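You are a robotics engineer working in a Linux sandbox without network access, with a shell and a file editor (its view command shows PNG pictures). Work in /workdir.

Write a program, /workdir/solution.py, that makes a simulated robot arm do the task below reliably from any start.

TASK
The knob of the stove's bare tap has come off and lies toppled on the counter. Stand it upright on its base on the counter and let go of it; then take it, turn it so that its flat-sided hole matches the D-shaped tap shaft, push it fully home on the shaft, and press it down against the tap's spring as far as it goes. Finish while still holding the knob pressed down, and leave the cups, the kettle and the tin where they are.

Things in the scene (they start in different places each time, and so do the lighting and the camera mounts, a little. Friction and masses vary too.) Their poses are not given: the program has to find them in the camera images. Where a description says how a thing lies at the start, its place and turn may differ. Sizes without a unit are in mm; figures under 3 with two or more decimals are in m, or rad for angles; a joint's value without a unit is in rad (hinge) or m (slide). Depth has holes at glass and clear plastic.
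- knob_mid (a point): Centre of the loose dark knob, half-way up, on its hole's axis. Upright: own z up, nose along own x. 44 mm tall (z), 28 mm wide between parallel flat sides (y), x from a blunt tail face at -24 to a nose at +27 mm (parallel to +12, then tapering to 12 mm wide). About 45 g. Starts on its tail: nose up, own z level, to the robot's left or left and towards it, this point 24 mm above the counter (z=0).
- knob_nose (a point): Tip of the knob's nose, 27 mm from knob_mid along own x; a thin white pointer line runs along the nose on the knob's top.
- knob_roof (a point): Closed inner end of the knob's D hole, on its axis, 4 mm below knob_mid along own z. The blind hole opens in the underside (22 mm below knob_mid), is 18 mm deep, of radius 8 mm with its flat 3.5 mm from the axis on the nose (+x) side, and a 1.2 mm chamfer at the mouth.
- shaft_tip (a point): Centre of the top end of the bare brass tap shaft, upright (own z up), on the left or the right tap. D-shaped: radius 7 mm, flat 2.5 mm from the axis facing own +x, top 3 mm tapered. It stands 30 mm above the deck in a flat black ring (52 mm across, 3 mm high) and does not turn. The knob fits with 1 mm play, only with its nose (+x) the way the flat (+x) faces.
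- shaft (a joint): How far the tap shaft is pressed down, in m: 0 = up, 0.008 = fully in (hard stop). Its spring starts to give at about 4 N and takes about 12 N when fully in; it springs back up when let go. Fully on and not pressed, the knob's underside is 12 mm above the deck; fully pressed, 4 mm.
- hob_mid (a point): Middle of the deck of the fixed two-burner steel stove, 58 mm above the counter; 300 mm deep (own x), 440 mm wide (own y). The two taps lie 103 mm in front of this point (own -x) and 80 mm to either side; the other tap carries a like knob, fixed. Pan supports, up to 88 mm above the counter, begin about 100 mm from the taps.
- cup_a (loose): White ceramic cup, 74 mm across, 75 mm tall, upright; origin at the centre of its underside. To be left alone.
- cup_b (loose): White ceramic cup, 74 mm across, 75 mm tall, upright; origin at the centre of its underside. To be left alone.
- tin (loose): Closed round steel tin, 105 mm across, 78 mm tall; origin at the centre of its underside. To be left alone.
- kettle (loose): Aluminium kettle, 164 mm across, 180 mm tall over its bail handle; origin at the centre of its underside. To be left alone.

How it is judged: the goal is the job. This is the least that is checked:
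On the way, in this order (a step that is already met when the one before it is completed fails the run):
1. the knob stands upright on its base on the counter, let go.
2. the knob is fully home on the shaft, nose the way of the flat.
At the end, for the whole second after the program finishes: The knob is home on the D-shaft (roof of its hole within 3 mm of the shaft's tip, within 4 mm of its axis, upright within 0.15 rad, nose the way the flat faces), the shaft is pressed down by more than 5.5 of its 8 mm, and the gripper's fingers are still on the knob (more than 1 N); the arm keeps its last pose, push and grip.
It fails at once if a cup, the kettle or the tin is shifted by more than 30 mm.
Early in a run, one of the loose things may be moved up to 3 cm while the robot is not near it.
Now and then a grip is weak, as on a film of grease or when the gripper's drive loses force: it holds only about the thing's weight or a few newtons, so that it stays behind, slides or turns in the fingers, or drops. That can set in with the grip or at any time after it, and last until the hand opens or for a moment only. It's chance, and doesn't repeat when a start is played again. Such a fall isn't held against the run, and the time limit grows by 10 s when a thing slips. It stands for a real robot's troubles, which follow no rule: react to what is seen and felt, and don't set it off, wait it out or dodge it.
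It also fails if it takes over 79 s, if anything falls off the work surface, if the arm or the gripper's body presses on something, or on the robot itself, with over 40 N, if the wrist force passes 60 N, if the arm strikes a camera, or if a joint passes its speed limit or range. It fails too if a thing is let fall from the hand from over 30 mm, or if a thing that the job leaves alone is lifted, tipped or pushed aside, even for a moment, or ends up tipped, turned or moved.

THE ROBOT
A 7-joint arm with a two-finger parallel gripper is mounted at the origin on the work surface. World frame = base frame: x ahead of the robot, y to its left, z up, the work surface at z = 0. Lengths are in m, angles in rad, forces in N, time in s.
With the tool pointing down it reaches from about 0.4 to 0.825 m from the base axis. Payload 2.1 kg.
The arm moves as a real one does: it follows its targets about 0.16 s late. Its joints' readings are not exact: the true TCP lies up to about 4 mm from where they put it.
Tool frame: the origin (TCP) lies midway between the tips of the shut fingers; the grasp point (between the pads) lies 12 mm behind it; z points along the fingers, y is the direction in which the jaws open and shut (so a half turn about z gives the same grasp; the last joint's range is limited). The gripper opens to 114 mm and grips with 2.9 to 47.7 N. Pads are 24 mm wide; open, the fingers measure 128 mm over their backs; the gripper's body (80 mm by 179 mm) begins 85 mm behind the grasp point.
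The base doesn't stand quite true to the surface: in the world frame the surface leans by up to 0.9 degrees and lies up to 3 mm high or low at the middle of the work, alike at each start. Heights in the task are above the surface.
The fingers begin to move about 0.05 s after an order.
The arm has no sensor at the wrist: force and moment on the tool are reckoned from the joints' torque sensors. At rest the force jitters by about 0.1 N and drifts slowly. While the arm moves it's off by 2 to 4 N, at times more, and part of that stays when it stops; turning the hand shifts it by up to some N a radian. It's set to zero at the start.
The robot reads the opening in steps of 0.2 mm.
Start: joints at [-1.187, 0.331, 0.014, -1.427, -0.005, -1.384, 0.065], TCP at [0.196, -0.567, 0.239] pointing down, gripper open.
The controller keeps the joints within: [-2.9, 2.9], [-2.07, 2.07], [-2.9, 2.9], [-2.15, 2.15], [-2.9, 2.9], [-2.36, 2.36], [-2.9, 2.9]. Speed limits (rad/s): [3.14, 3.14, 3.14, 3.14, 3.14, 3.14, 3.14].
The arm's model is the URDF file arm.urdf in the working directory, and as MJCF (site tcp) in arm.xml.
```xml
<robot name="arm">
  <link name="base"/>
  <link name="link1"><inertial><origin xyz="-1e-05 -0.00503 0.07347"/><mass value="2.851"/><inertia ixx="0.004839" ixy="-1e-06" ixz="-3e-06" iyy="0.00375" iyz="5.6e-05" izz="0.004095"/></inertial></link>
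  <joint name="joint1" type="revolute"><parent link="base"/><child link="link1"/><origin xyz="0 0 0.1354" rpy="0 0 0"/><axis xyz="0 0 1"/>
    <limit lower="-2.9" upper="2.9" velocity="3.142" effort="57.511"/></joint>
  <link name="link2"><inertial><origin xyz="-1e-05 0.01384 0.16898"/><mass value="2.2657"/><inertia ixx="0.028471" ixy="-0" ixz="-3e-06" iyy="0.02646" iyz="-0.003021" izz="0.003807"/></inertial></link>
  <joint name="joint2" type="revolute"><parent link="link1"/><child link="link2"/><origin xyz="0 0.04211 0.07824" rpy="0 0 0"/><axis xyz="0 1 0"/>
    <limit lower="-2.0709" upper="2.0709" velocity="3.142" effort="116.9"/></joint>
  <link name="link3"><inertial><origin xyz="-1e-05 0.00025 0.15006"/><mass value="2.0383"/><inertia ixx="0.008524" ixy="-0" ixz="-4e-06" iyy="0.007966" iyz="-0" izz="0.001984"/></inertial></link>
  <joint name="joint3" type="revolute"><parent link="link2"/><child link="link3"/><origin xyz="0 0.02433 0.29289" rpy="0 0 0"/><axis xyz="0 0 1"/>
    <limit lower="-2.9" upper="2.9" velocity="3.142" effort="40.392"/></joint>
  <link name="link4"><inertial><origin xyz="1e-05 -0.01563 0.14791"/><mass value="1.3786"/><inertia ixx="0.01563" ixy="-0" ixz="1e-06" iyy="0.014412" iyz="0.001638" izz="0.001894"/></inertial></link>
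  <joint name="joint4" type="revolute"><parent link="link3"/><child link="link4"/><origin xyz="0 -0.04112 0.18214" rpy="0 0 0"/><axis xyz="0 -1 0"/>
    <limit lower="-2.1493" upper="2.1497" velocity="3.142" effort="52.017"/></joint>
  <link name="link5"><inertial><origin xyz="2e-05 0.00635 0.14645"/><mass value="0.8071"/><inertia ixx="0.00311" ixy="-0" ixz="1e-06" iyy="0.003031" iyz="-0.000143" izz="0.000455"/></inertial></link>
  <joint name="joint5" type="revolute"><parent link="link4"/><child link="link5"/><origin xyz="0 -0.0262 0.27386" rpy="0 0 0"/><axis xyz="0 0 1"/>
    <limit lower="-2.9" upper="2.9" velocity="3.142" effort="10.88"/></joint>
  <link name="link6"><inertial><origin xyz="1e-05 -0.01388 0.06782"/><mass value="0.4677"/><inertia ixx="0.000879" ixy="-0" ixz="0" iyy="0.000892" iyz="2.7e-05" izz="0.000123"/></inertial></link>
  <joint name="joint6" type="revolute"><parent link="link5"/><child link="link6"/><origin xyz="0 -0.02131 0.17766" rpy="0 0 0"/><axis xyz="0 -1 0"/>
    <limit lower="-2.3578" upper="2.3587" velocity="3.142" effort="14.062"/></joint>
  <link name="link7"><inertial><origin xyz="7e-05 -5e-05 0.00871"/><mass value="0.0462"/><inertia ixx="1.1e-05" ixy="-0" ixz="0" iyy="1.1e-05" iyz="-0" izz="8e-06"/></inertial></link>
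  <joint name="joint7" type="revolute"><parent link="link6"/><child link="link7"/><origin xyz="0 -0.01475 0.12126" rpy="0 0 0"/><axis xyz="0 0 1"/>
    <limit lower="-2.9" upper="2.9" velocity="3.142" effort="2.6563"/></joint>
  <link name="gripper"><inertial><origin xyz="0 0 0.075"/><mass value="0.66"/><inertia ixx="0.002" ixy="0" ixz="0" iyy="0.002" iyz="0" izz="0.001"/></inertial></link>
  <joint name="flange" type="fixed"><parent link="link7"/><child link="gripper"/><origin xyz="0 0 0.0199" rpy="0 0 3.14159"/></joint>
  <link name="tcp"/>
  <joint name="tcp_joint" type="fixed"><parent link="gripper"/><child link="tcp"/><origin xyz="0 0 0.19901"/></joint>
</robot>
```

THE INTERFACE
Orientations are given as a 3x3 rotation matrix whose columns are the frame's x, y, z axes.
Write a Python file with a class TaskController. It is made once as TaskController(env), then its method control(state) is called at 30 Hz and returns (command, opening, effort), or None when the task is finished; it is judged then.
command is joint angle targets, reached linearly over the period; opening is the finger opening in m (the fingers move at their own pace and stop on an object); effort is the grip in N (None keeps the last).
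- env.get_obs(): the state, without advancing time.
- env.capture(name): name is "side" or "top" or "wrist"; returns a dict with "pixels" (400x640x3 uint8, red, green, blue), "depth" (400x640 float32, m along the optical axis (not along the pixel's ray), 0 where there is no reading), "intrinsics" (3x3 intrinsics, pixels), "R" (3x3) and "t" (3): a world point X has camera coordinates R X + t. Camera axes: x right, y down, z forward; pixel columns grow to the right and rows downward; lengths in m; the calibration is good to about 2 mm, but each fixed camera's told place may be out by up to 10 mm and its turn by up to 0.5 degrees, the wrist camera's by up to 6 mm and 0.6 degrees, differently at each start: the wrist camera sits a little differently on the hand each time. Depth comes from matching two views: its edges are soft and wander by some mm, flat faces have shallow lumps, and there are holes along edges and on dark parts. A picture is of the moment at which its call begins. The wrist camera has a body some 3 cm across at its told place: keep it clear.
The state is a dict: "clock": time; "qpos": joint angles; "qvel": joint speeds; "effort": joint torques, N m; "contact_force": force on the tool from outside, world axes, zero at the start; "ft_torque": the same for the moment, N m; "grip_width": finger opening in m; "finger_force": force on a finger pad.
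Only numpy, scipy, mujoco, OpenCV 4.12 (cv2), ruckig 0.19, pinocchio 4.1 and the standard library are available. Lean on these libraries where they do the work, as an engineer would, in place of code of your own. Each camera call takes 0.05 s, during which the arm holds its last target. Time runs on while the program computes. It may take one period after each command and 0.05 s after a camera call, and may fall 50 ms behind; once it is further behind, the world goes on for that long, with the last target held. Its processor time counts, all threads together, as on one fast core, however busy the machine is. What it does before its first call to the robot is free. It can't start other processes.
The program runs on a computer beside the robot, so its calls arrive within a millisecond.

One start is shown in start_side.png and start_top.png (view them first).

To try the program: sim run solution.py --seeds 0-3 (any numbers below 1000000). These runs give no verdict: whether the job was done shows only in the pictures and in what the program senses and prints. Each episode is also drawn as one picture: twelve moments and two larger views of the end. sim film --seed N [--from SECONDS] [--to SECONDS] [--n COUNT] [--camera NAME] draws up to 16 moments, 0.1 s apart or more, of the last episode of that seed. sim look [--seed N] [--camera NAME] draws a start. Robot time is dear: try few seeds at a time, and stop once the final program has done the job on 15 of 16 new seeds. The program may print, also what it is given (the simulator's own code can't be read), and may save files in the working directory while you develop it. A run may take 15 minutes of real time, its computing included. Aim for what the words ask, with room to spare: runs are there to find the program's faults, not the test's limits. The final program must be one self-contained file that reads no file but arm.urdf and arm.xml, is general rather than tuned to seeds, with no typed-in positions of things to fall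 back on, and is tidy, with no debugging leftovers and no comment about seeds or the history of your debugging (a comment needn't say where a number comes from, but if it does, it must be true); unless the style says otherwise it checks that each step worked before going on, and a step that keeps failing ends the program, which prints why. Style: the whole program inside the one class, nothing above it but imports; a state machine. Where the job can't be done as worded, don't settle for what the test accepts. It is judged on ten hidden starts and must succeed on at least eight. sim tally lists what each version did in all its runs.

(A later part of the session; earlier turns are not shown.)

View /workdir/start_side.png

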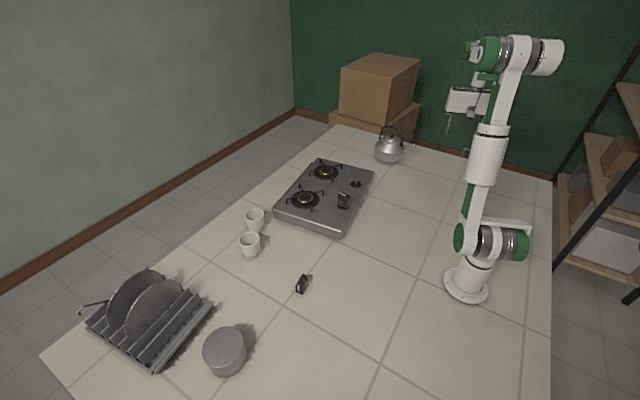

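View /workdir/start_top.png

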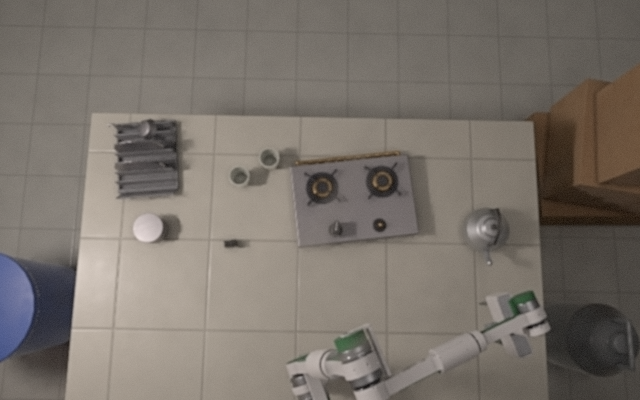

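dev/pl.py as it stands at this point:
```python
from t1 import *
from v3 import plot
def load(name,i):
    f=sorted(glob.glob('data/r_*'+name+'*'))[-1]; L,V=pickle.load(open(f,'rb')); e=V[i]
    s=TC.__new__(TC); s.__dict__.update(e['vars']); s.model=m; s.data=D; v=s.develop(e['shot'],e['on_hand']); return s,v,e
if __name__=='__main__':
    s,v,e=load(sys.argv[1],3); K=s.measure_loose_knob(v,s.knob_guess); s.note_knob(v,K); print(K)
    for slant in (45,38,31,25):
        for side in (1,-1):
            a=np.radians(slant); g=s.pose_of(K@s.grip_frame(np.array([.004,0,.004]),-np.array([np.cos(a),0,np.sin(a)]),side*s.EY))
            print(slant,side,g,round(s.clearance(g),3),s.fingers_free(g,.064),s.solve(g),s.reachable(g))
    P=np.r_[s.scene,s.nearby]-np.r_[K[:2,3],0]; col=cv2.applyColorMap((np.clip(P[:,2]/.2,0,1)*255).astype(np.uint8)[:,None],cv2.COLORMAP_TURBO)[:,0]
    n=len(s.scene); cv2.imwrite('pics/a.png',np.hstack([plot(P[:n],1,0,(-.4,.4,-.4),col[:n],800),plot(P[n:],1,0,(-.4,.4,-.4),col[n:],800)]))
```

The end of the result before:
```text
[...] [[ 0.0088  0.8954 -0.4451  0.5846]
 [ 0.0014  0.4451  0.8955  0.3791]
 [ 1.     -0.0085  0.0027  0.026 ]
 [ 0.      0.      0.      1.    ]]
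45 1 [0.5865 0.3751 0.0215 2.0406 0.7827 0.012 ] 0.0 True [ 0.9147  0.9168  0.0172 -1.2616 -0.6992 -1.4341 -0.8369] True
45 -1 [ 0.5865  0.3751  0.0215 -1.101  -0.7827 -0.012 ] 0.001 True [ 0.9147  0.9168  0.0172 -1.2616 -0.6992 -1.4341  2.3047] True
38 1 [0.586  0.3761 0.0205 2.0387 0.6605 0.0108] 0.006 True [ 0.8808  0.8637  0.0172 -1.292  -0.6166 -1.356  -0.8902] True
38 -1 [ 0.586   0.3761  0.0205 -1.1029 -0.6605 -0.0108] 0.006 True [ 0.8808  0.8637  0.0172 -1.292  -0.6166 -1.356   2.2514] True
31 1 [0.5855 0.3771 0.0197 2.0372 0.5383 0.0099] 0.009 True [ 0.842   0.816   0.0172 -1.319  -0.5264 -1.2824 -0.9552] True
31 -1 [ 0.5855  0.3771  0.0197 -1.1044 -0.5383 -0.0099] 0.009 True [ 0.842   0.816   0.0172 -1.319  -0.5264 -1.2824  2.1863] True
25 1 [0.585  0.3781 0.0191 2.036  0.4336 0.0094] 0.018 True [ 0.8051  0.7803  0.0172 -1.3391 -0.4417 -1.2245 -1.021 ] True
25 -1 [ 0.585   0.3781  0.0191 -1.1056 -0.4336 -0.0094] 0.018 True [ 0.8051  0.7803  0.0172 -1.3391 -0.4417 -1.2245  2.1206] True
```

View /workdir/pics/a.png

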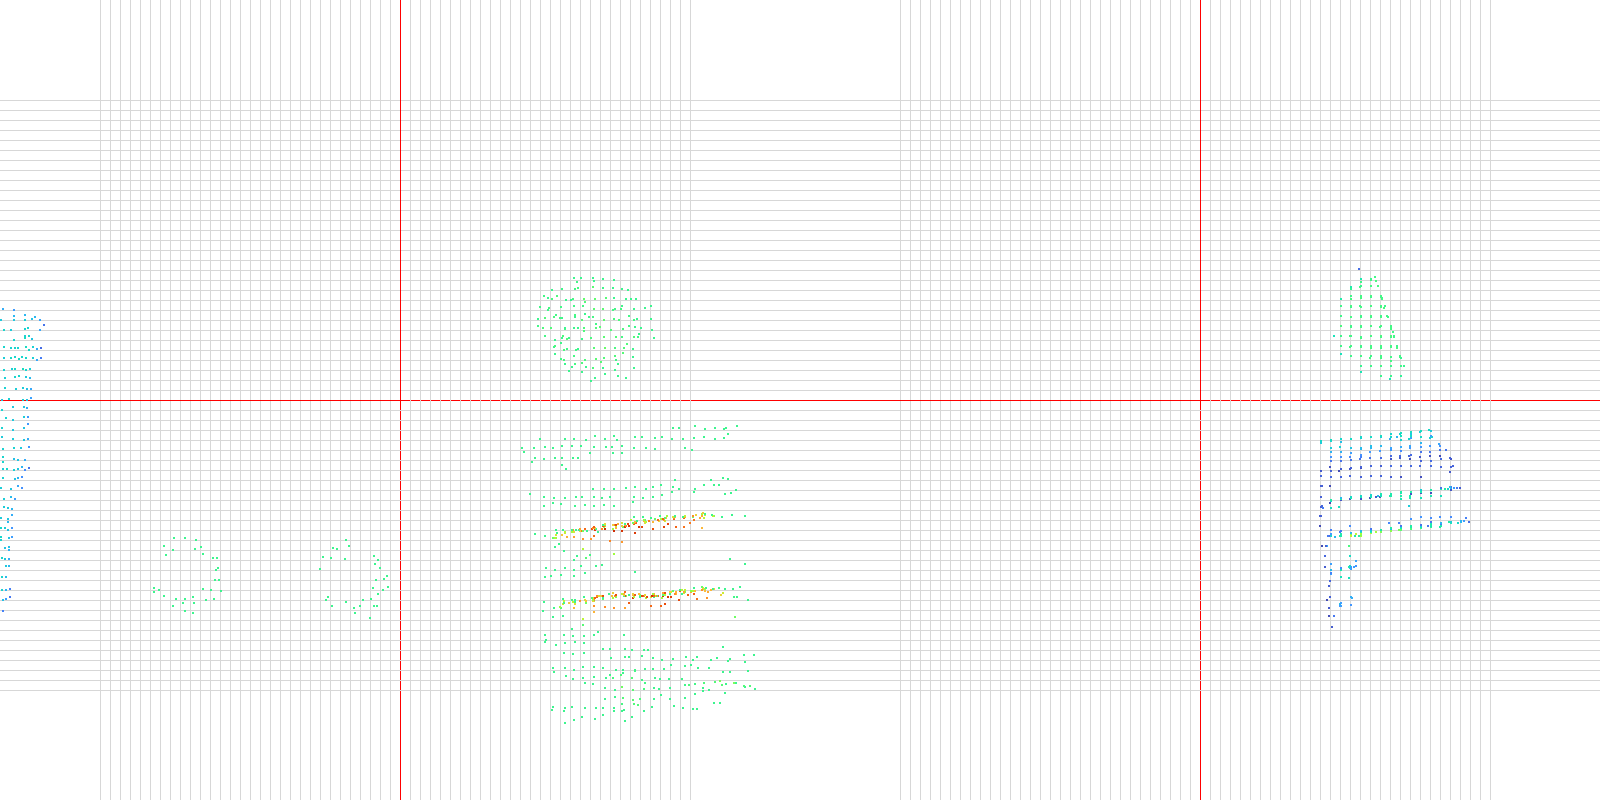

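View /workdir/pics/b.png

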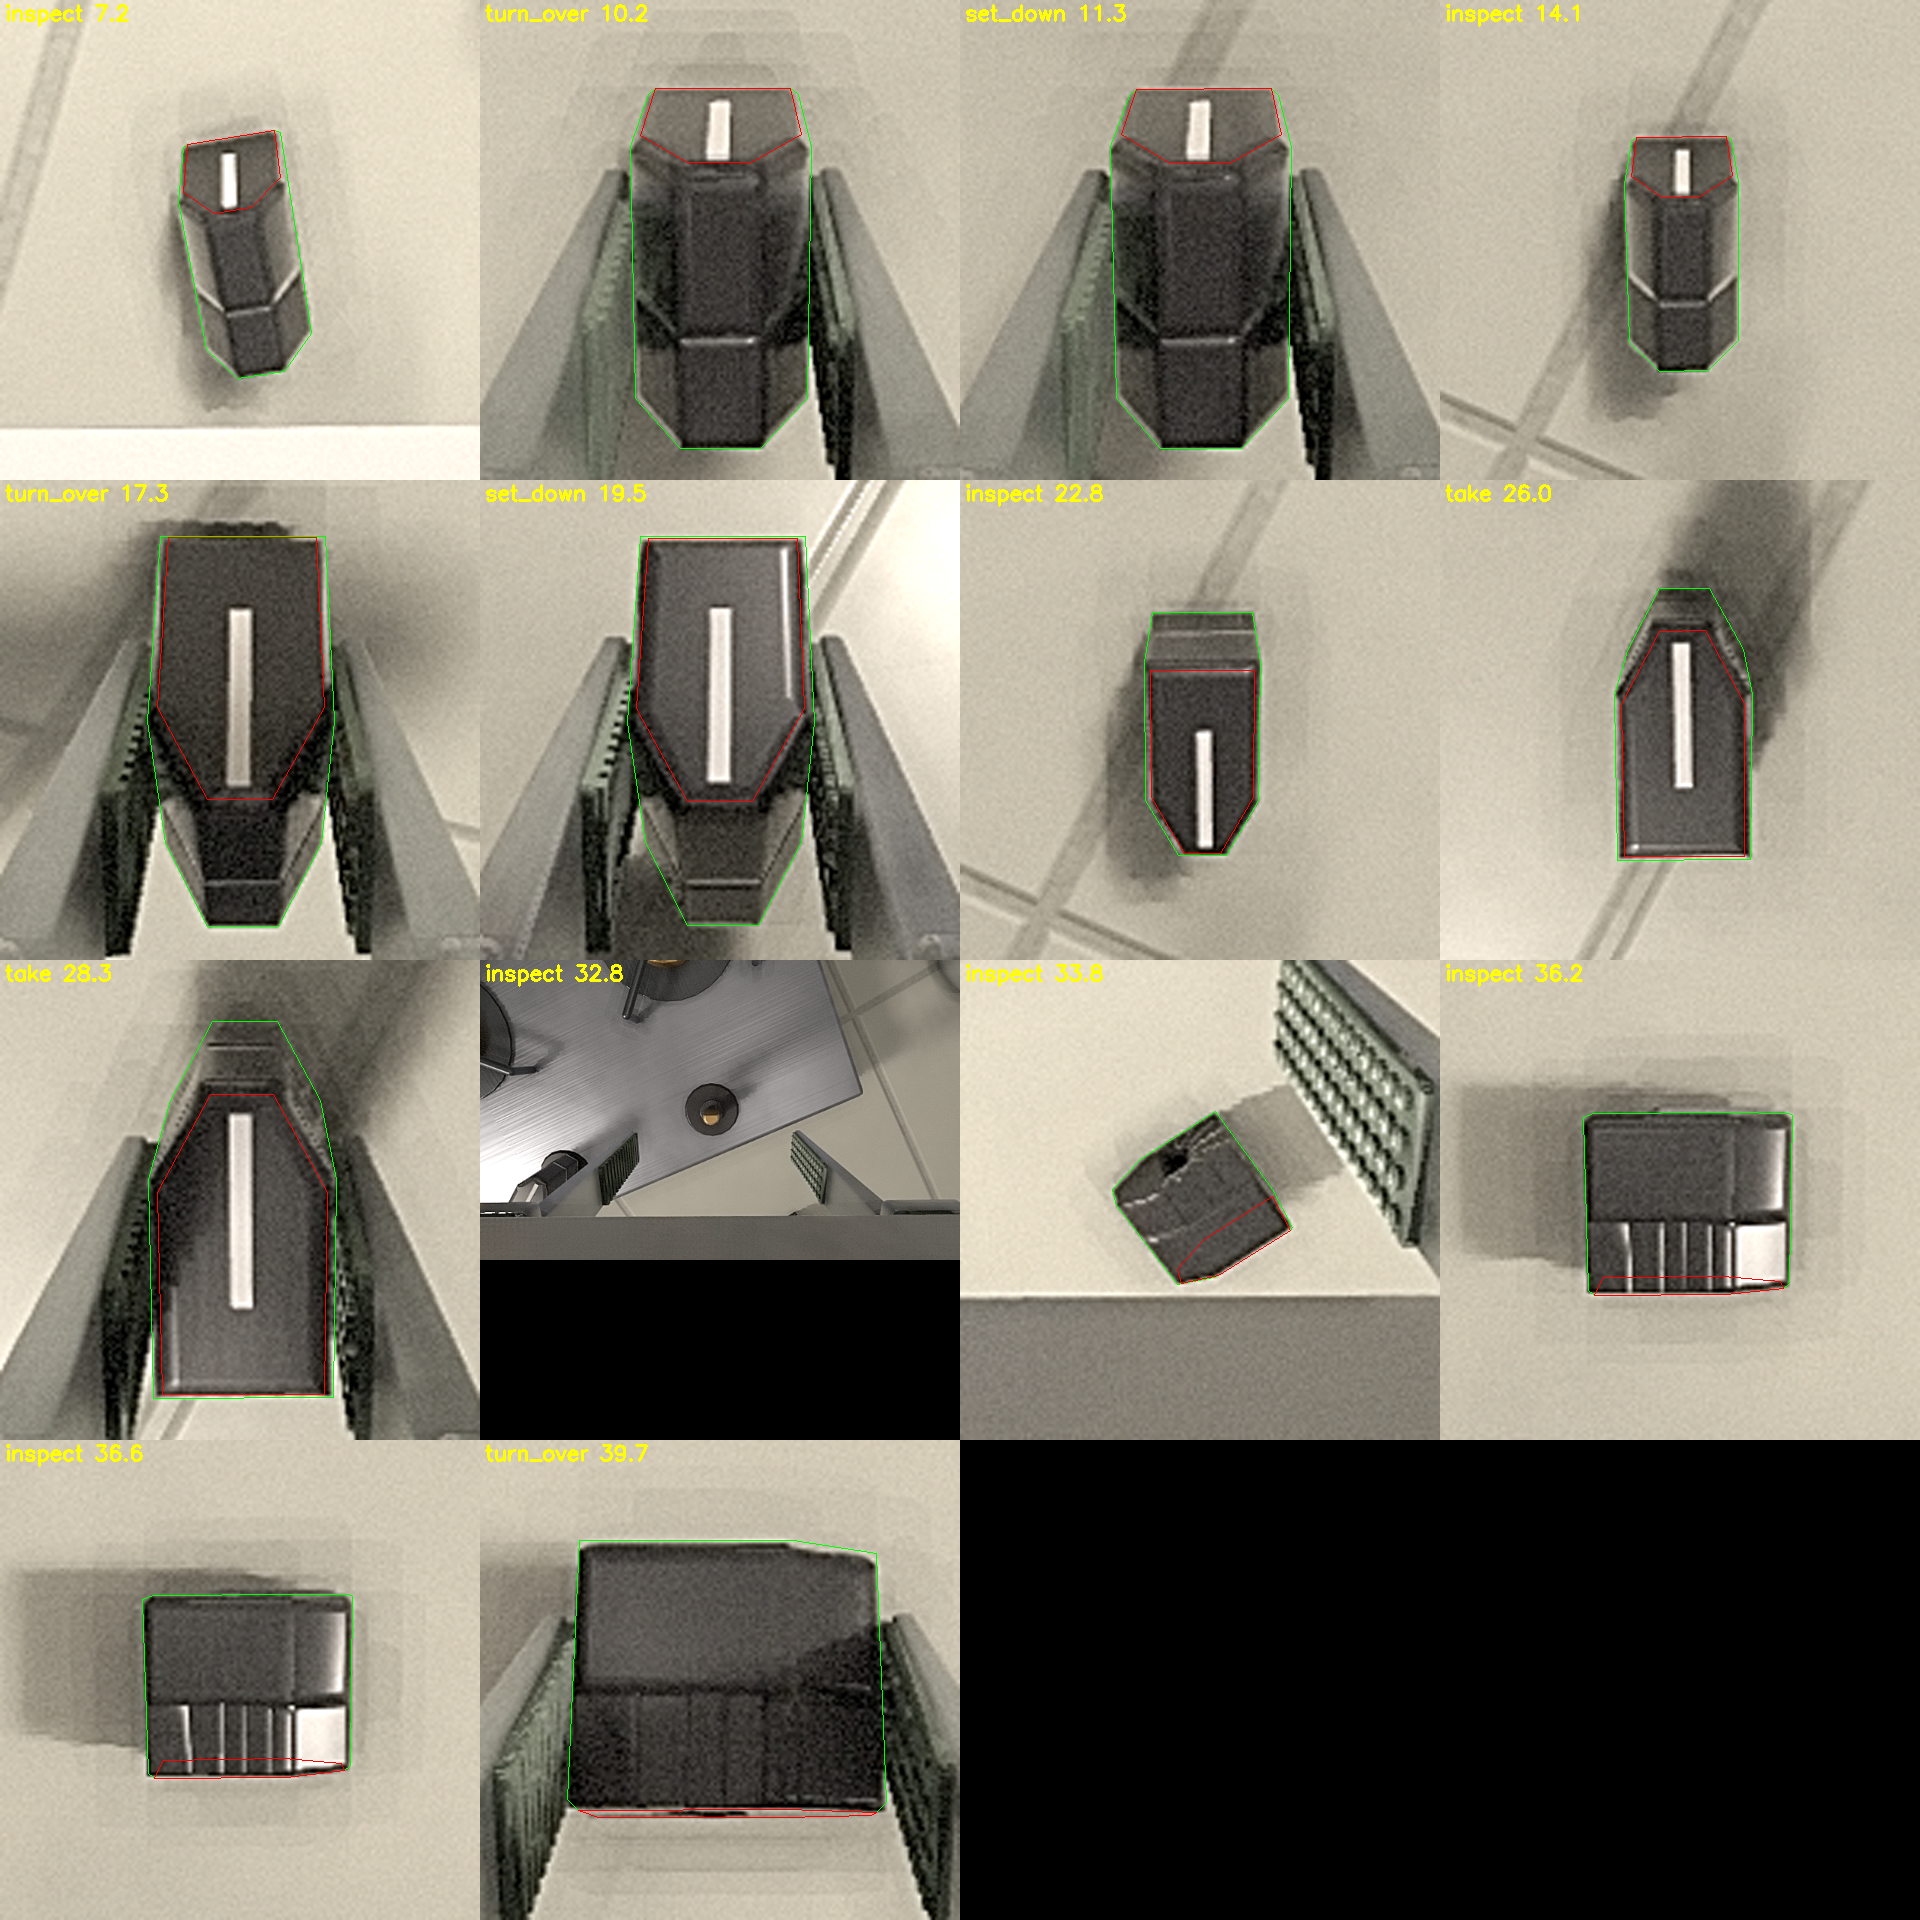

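```bash
cd /workdir/dev; cat > rec.py <<'E'
import pickle
for n in ('r_17948_305','r_18042_8737'):
    u=pickle._Unpickler(open(f'../data/{n}.pk','rb'))
    try: u.load(); continue
    except Exception as e: pass
    V=[x for x in u.memo.values() if isinstance(x,dict) and 'shot' in x and 'vars' in x]
    L=[x for x in u.memo.values() if isinstance(x,dict) and 'st' in x and 'pose' in x]
    pickle.dump((L,V),open(f'../data/{n}.pk','wb')); print(n,len(V),[(i,v['state']) for i,v in enumerate(V)])
E
python rec.py; cat > d2.py <<'E'
from pl import *
for name in ('17948_305','18042_8737','18152_2012'):
  L,V=pickle.load(open(f'data/r_{name}.pk','rb'))
  for i,e in enumerate(V):
    if e['state']!='inspect' or e.get('loose') is None: continue
    s,v,e=load(name,i); K=e['loose']; s.note_knob(v,K)
    F=K if s.facing(v,K)>0 else K@s.HALF_TURN_X
    U=F@s.HALF_TURN_X
    x,y=np.mgrid[-.005:.001:5j,-.004:.004:5j].reshape(2,-1); px=s.project(v,s.apply(U,np.c_[x,y,0*x-.022])).round().astype(int); P=v.points[px[:,1],px[:,0]]; ok=v.valid[px[:,1],px[:,0]]
    dz=s.apply(np.linalg.inv(U),P[ok])[:,2]+.022
    print(name,i,K[:3,3],K[2,:3].round(1),'facing',round(s.facing(v,K),2),'hole',np.percentile(dz,[25,50,75])*1e3,ok.sum())
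    if name=='17948_305' and i<10 or name=='18042_8737' and i>14:
        ix=np.abs(K[2,:3]).argmax(); up=np.eye(3)[ix]*np.sign(K[2,ix]); jaw=s.EX if ix==1 else s.EY
        for slant in (45,31):
          for side in (1,-1):
            a=np.radians(slant); g=s.pose_of(K@s.grip_frame(up*.006+s.EZ*.004,-np.cos(a)*up-np.sin(a)*s.EZ,side*jaw))
            print('   ',slant,side,g,round(s.clearance(g),3),s.fingers_free(g,.064),s.solve(g),s.reachable(g))
        for jaw in (s.EY,-s.EY):
            th=s.pose_of(s.shaft@s.grip_frame(np.array([0,0,.026]),-s.EZ,jaw)); print('   there',th,s.solve(th))
E
python d2.py
```

```text
r_17948_305 23 [(0, 'survey'), (1, 'calibrate'), (2, 'calibrate'), (3, 'inspect'), (4, 'inspect'), (5, 'turn_over'), (6, 'set_down'), (7, 'inspect'), (8, 'turn_over'), (9, 'set_down'), (10, 'inspect'), (11, 'turn_over'), (12, 'set_down'), (13, 'inspect'), (14, 'turn_over'), (15, 'set_down'), (16, 'inspect'), (17, 'turn_over'), (18, 'set_down'), (19, 'inspect'), (20, 'turn_over'), (21, 'set_down'), (22, 'inspect')]
r_18042_8737 23 [(0, 'survey'), (1, 'calibrate'), (2, 'calibrate'), (3, 'inspect'), (4, 'turn_over'), (5, 'set_down'), (6, 'inspect'), (7, 'turn_over'), (8, 'set_down'), (9, 'inspect'), (10, 'take'), (11, 'take'), (12, 'inspect'), (13, 'inspect'), (14, 'inspect'), (15, 'inspect'), (16, 'turn_over'), (17, 'set_down'), (18, 'inspect'), (19, 'inspect'), (20, 'turn_over'), (21, 'set_down'), (22, 'inspect')]
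17948_305 3 [0.4005 0.2125 0.0272] [ 1. -0.  0.] facing 0.22 hole [-0.6171 -0.5193 -0.0506] 23
    45 1 [0.4046 0.2107 0.0247 2.7362 0.7772 0.0052] 0.055 True [ 1.0424  0.3062  0.0172 -2.419  -1.2624 -0.8275 -0.5846] False
    45 -1 [ 0.4046  0.2107  0.0247 -0.4054 -0.7772 -0.0052] 0.055 True [ 1.0424  0.3062  0.0172 -2.419  -1.2624 -0.8275  2.557 ] False
    31 1 [0.4025 0.2117 0.0229 2.7347 0.5328 0.0043] 0.055 True [ 0.9001  0.2108  0.0172 -2.3512 -0.9301 -0.6682 -1.0427] False
    31 -1 [ 0.4025  0.2117  0.0229 -0.4069 -0.5328 -0.0043] 0.055 True [ 0.9001  0.2108  0.0172 -2.3512 -0.9301 -0.6682  2.0989] False
   there [ 0.4964 -0.2311  0.1035  2.6131 -0.0067  0.0011] [-0.3822  0.3274  0.0172 -1.751  -0.0063 -1.0701 -2.9759]
   there [ 0.4964 -0.2311  0.1035 -0.5285  0.0067 -0.0011] [-0.3822  0.3274  0.0172 -1.751  -0.0063 -1.0701  0.1657]
17948_305 4 [0.4009 0.2132 0.0271] [ 1. -0.  0.] facing 0.38 hole [-0.9336 -0.3835 -0.0512] 23
    45 1 [0.405  0.2115 0.0245 2.7393 0.7769 0.006 ] 0.055 True [ 1.0421  0.3068  0.0172 -2.4182 -1.2639 -0.8265 -0.5861] False
    45 -1 [ 0.405   0.2115  0.0245 -0.4023 -0.7769 -0.006 ] 0.055 True [ 1.0421  0.3068  0.0172 -2.4182 -1.2639 -0.8265  2.5555] False
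    31 1 [0.4028 0.2124 0.0228 2.7376 0.5326 0.005 ] 0.055 True [ 0.9001  0.2119  0.0172 -2.35   -0.9303 -0.6675 -1.0451] False
    31 -1 [ 0.4028  0.2124  0.0228 -0.404  -0.5326 -0.005 ] 0.055 True [ 0.9001  0.2119  0.0172 -2.35   -0.9303 -0.6675  2.0965] False
   there [ 0.4964 -0.2311  0.1035  2.6131 -0.0067  0.0011] [-0.3822  0.3274  0.0172 -1.751  -0.0063 -1.0701 -2.9759]
   there [ 0.4964 -0.2311  0.1035 -0.5285  0.0067 -0.0011] [-0.3822  0.3274  0.0172 -1.751  -0.0063 -1.0701  0.1657]
17948_305 7 [0.4026 0.2129 0.027 ] [ 1. -0.  0.] facing 0.38 hole [-0.3962 -0.2013 -0.0825] 24
    45 1 [0.4068 0.2112 0.0245 2.7579 0.7769 0.0057] 0.055 True [ 1.0334  0.3016  0.0172 -2.4275 -1.2899 -0.8145 -0.585 ] False
    45 -1 [ 0.4068  0.2112  0.0245 -0.3837 -0.7769 -0.0057] 0.055 True [ 1.0334  0.3016  0.0172 -2.4275 -1.2899 -0.8145  2.5566] False
    31 1 [0.4046 0.2121 0.0227 2.7563 0.5326 0.0047] 0.055 True [ 0.8926  0.2082  0.0172 -2.3557 -0.9435 -0.6545 -1.0563] False
    31 -1 [ 0.4046  0.2121  0.0227 -0.3853 -0.5326 -0.0047] 0.055 True [ 0.8926  0.2082  0.0172 -2.3557 -0.9435 -0.6545  2.0853] False
   there [ 0.4964 -0.2311  0.1035  2.6131 -0.0067  0.0011] [-0.3822  0.3274  0.0172 -1.751  -0.0063 -1.0701 -2.9759]
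   there [ 0.4964 -0.2311  0.1035 -0.5285  0.0067 -0.0011] [-0.3822  0.3274  0.0172 -1.751  -0.0063 -1.0701  0.1657]
17948_305 10 [0.4497 0.2559 0.0267] [ 1. -0.  0.] facing 0.38 hole [-1.0574 -0.3925 -0.2071] 25
17948_305 13 [0.4491 0.2554 0.0269] [ 1. -0.  0.] facing 0.37 hole [-0.817  -0.5831 -0.3121] 25
17948_305 16 [0.4907 0.2558 0.0266] [ 1. -0.  0.] facing 0.38 hole [-1.3418 -0.803  -0.4512] 23
17948_305 19 [0.4507 0.2586 0.0268] [ 1. -0.  0.] facing 0.37 hole [-1.1302 -0.3317 -0.1667] 24
17948_305 22 [0.4501 0.2965 0.0269] [ 1. -0.  0.] facing 0.37 hole [-1.1081 -0.5545 -0.1851] 25
18042_8737 3 [0.5519 0.4081 0.0269] [ 1. -0. -0.] facing 0.36 hole [-1.2511 -0.7648 -0.4517] 25
18042_8737 6 [0.5348 0.3325 0.0271] [ 1. -0. -0.] facing 0.36 hole [-0.7642 -0.4299 -0.2959] 25
18042_8737 9 [0.5345 0.3323 0.0251] [ 0. -0.  1.] facing 0.93 hole [-0.542  -0.3408  0.1244] 25
18042_8737 12 [0.6401 0.2614 0.0078] [-0. -0.  1.] facing 0.87 hole [-0.3889 -0.1384  0.1848] 24
18042_8737 13 [0.6335 0.2577 0.0162] [-0. -1. -0.] facing 0.09 hole [-0.1236  0.0905  0.2425] 25
18042_8737 14 [0.6329 0.2581 0.0163] [-0.  1.  0.] facing -0.36 hole [1.7729 2.2314 3.2522] 25
18042_8737 15 [0.6336 0.2588 0.0161] [-0.  1.  0.] facing 0.33 hole [-1.0352 -0.7125 -0.3428] 25
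    45 1 [ 0.6372  0.2615  0.0136  0.6304 -0.7794  0.0053] 0.054 True [ 0.2243  0.4702  0.0172 -2.0253  1.8879 -0.285  -2.1912] False
    45 -1 [ 0.6372  0.2615  0.0136 -2.5112  0.7794 -0.0053] 0.054 True [ 0.2243  0.4702  0.0172 -2.0253  1.8879 -0.285   0.9503] False
    31 1 [ 0.6354  0.2601  0.0118  0.6319 -0.5351  0.0044] 0.055 True [ 0.3549  0.4649  0.0172 -1.8986  0.4707 -0.2897 -0.6841] False
    31 -1 [ 0.6354  0.2601  0.0118 -2.5097  0.5351 -0.0044] 0.055 True [ 0.3549  0.4649  0.0172 -1.8986  0.4707 -0.2897  2.4575] False
   there [ 0.4788 -0.0823  0.1046  2.2573 -0.0075  0.0031] [-0.1113  0.2101  0.0172 -1.9031 -0.0006 -1.0359 -2.3515]
   there [ 0.4788 -0.0823  0.1046 -0.8843  0.0075 -0.0031] [-0.1113  0.2101  0.0172 -1.9031 -0.0006 -1.0359  0.7901]
18042_8737 18 [0.5331 0.2518 0.0171] [-0.  1.  0.] facing -0.35 hole [1.3623 1.7355 1.9946] 15
    45 1 [ 0.5367  0.2545  0.0145  0.619  -0.7771  0.0101] 0.055 True [ 0.2421  0.339   0.0172 -2.2755  2.2513 -0.3313 -2.5462] False
    45 -1 [ 0.5367  0.2545  0.0145 -2.5226  0.7771 -0.0101] 0.055 True [ 0.2421  0.339   0.0172 -2.2755  2.2513 -0.3313  0.5954] False
    31 1 [ 0.5348  0.2531  0.0128  0.6219 -0.5328  0.0083] 0.055 True [ 0.4233  0.3144  0.0172 -2.1351  0.5214 -0.1933 -0.6735] False
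    31 -1 [ 0.5348  0.2531  0.0128 -2.5197  0.5328 -0.0083] 0.055 True [ 0.4233  0.3144  0.0172 -2.1351  0.5214 -0.1933  2.4681] False
   there [ 0.4788 -0.0823  0.1046  2.2573 -0.0075  0.0031] [-0.1113  0.2101  0.0172 -1.9031 -0.0006 -1.0359 -2.3515]
   there [ 0.4788 -0.0823  0.1046 -0.8843  0.0075 -0.0031] [-0.1113  0.2101  0.0172 -1.9031 -0.0006 -1.0359  0.7901]
18042_8737 19 [0.5338 0.2524 0.0169] [-0.  1.  0.] facing 0.33 hole [-1.1082 -0.9765 -0.6494] 22
    45 1 [ 0.5374  0.2551  0.0144  0.6256 -0.7793  0.0054] 0.055 True [ 0.242   0.3413  0.0172 -2.2752  2.2593 -0.3343 -2.559 ] False
    45 -1 [ 0.5374  0.2551  0.0144 -2.516   0.7793 -0.0054] 0.055 True [ 0.242   0.3413  0.0172 -2.2752  2.2593 -0.3343  0.5826] False
    31 1 [ 0.5356  0.2537  0.0126  0.6271 -0.535   0.0045] 0.055 True [ 0.4243  0.3158  0.0172 -2.1347  0.5241 -0.1897 -0.68  ] False
    31 -1 [ 0.5356  0.2537  0.0126 -2.5145  0.535  -0.0045] 0.055 True [ 0.4243  0.3158  0.0172 -2.1347  0.5241 -0.1897  2.4616] False
   there [ 0.4788 -0.0823  0.1046  2.2573 -0.0075  0.0031] [-0.1113  0.2101  0.0172 -1.9031 -0.0006 -1.0359 -2.3515]
   there [ 0.4788 -0.0823  0.1046 -0.8843  0.0075 -0.0031] [-0.1113  0.2101  0.0172 -1.9031 -0.0006 -1.0359  0.7901]
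18042_8737 22 [0.5321 0.2928 0.0171] [-0.  1.  0.] facing -0.35 hole [1.7256 2.4355 2.7927] 19
    45 1 [ 0.5358  0.2954  0.0146  0.6199 -0.7774  0.0091] 0.055 True [ 0.3366  0.3576  0.0172 -2.2534  2.4304 -0.2948 -2.6493] False
    45 -1 [ 0.5358  0.2954  0.0146 -2.5217  0.7774 -0.0091] 0.055 True [ 0.3366  0.3576  0.0172 -2.2534  2.4304 -0.2948  0.4923] False
    31 1 [ 0.5339  0.294   0.0128  0.6224 -0.533   0.0076] 0.055 True [ 0.5165  0.3382  0.0172 -2.1151  0.2976 -0.1649 -0.374 ] False
    31 -1 [ 0.5339  0.294   0.0128 -2.5192  0.533  -0.0076] 0.055 True [ 0.5165  0.3382  0.0172 -2.1151  0.2976 -0.1649  2.7676] False
   there [ 0.4788 -0.0823  0.1046  2.2573 -0.0075  0.0031] [-0.1113  0.2101  0.0172 -1.9031 -0.0006 -1.0359 -2.3515]
   there [ 0.4788 -0.0823  0.1046 -0.8843  0.0075 -0.0031] [-0.1113  0.2101  0.0172 -1.9031 -0.0006 -1.0359  0.7901]
18152_2012 3 [0.5846 0.3791 0.026 ] [ 1. -0.  0.] facing 0.45 hole [-1.2055 -0.2772  0.2356] 25
18152_2012 6 [0.5316 0.3228 0.0263] [ 1. -0.  0.] facing 0.38 hole [-1.0216 -0.7151 -0.2198] 25
18152_2012 9 [0.5322 0.3194 0.0242] [-0. -0.  1.] facing 0.93 hole [-1.1658 -0.7038  0.0383] 25
18152_2012 13 [ 0.309  -0.279   0.0164] [ 0. -1.  0.] facing -0.52 hole [3.1224 4.3095 5.3613] 25
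18152_2012 14 [ 0.3114 -0.2783  0.0162] [ 0.  1. -0.] facing -0.12 hole [-0.2924 -0.291  -0.2146] 25
18152_2012 15 [ 0.3112 -0.2784  0.0162] [ 0.  1. -0.] facing -0.12 hole [-0.6443 -0.6431 -0.0568] 20
```

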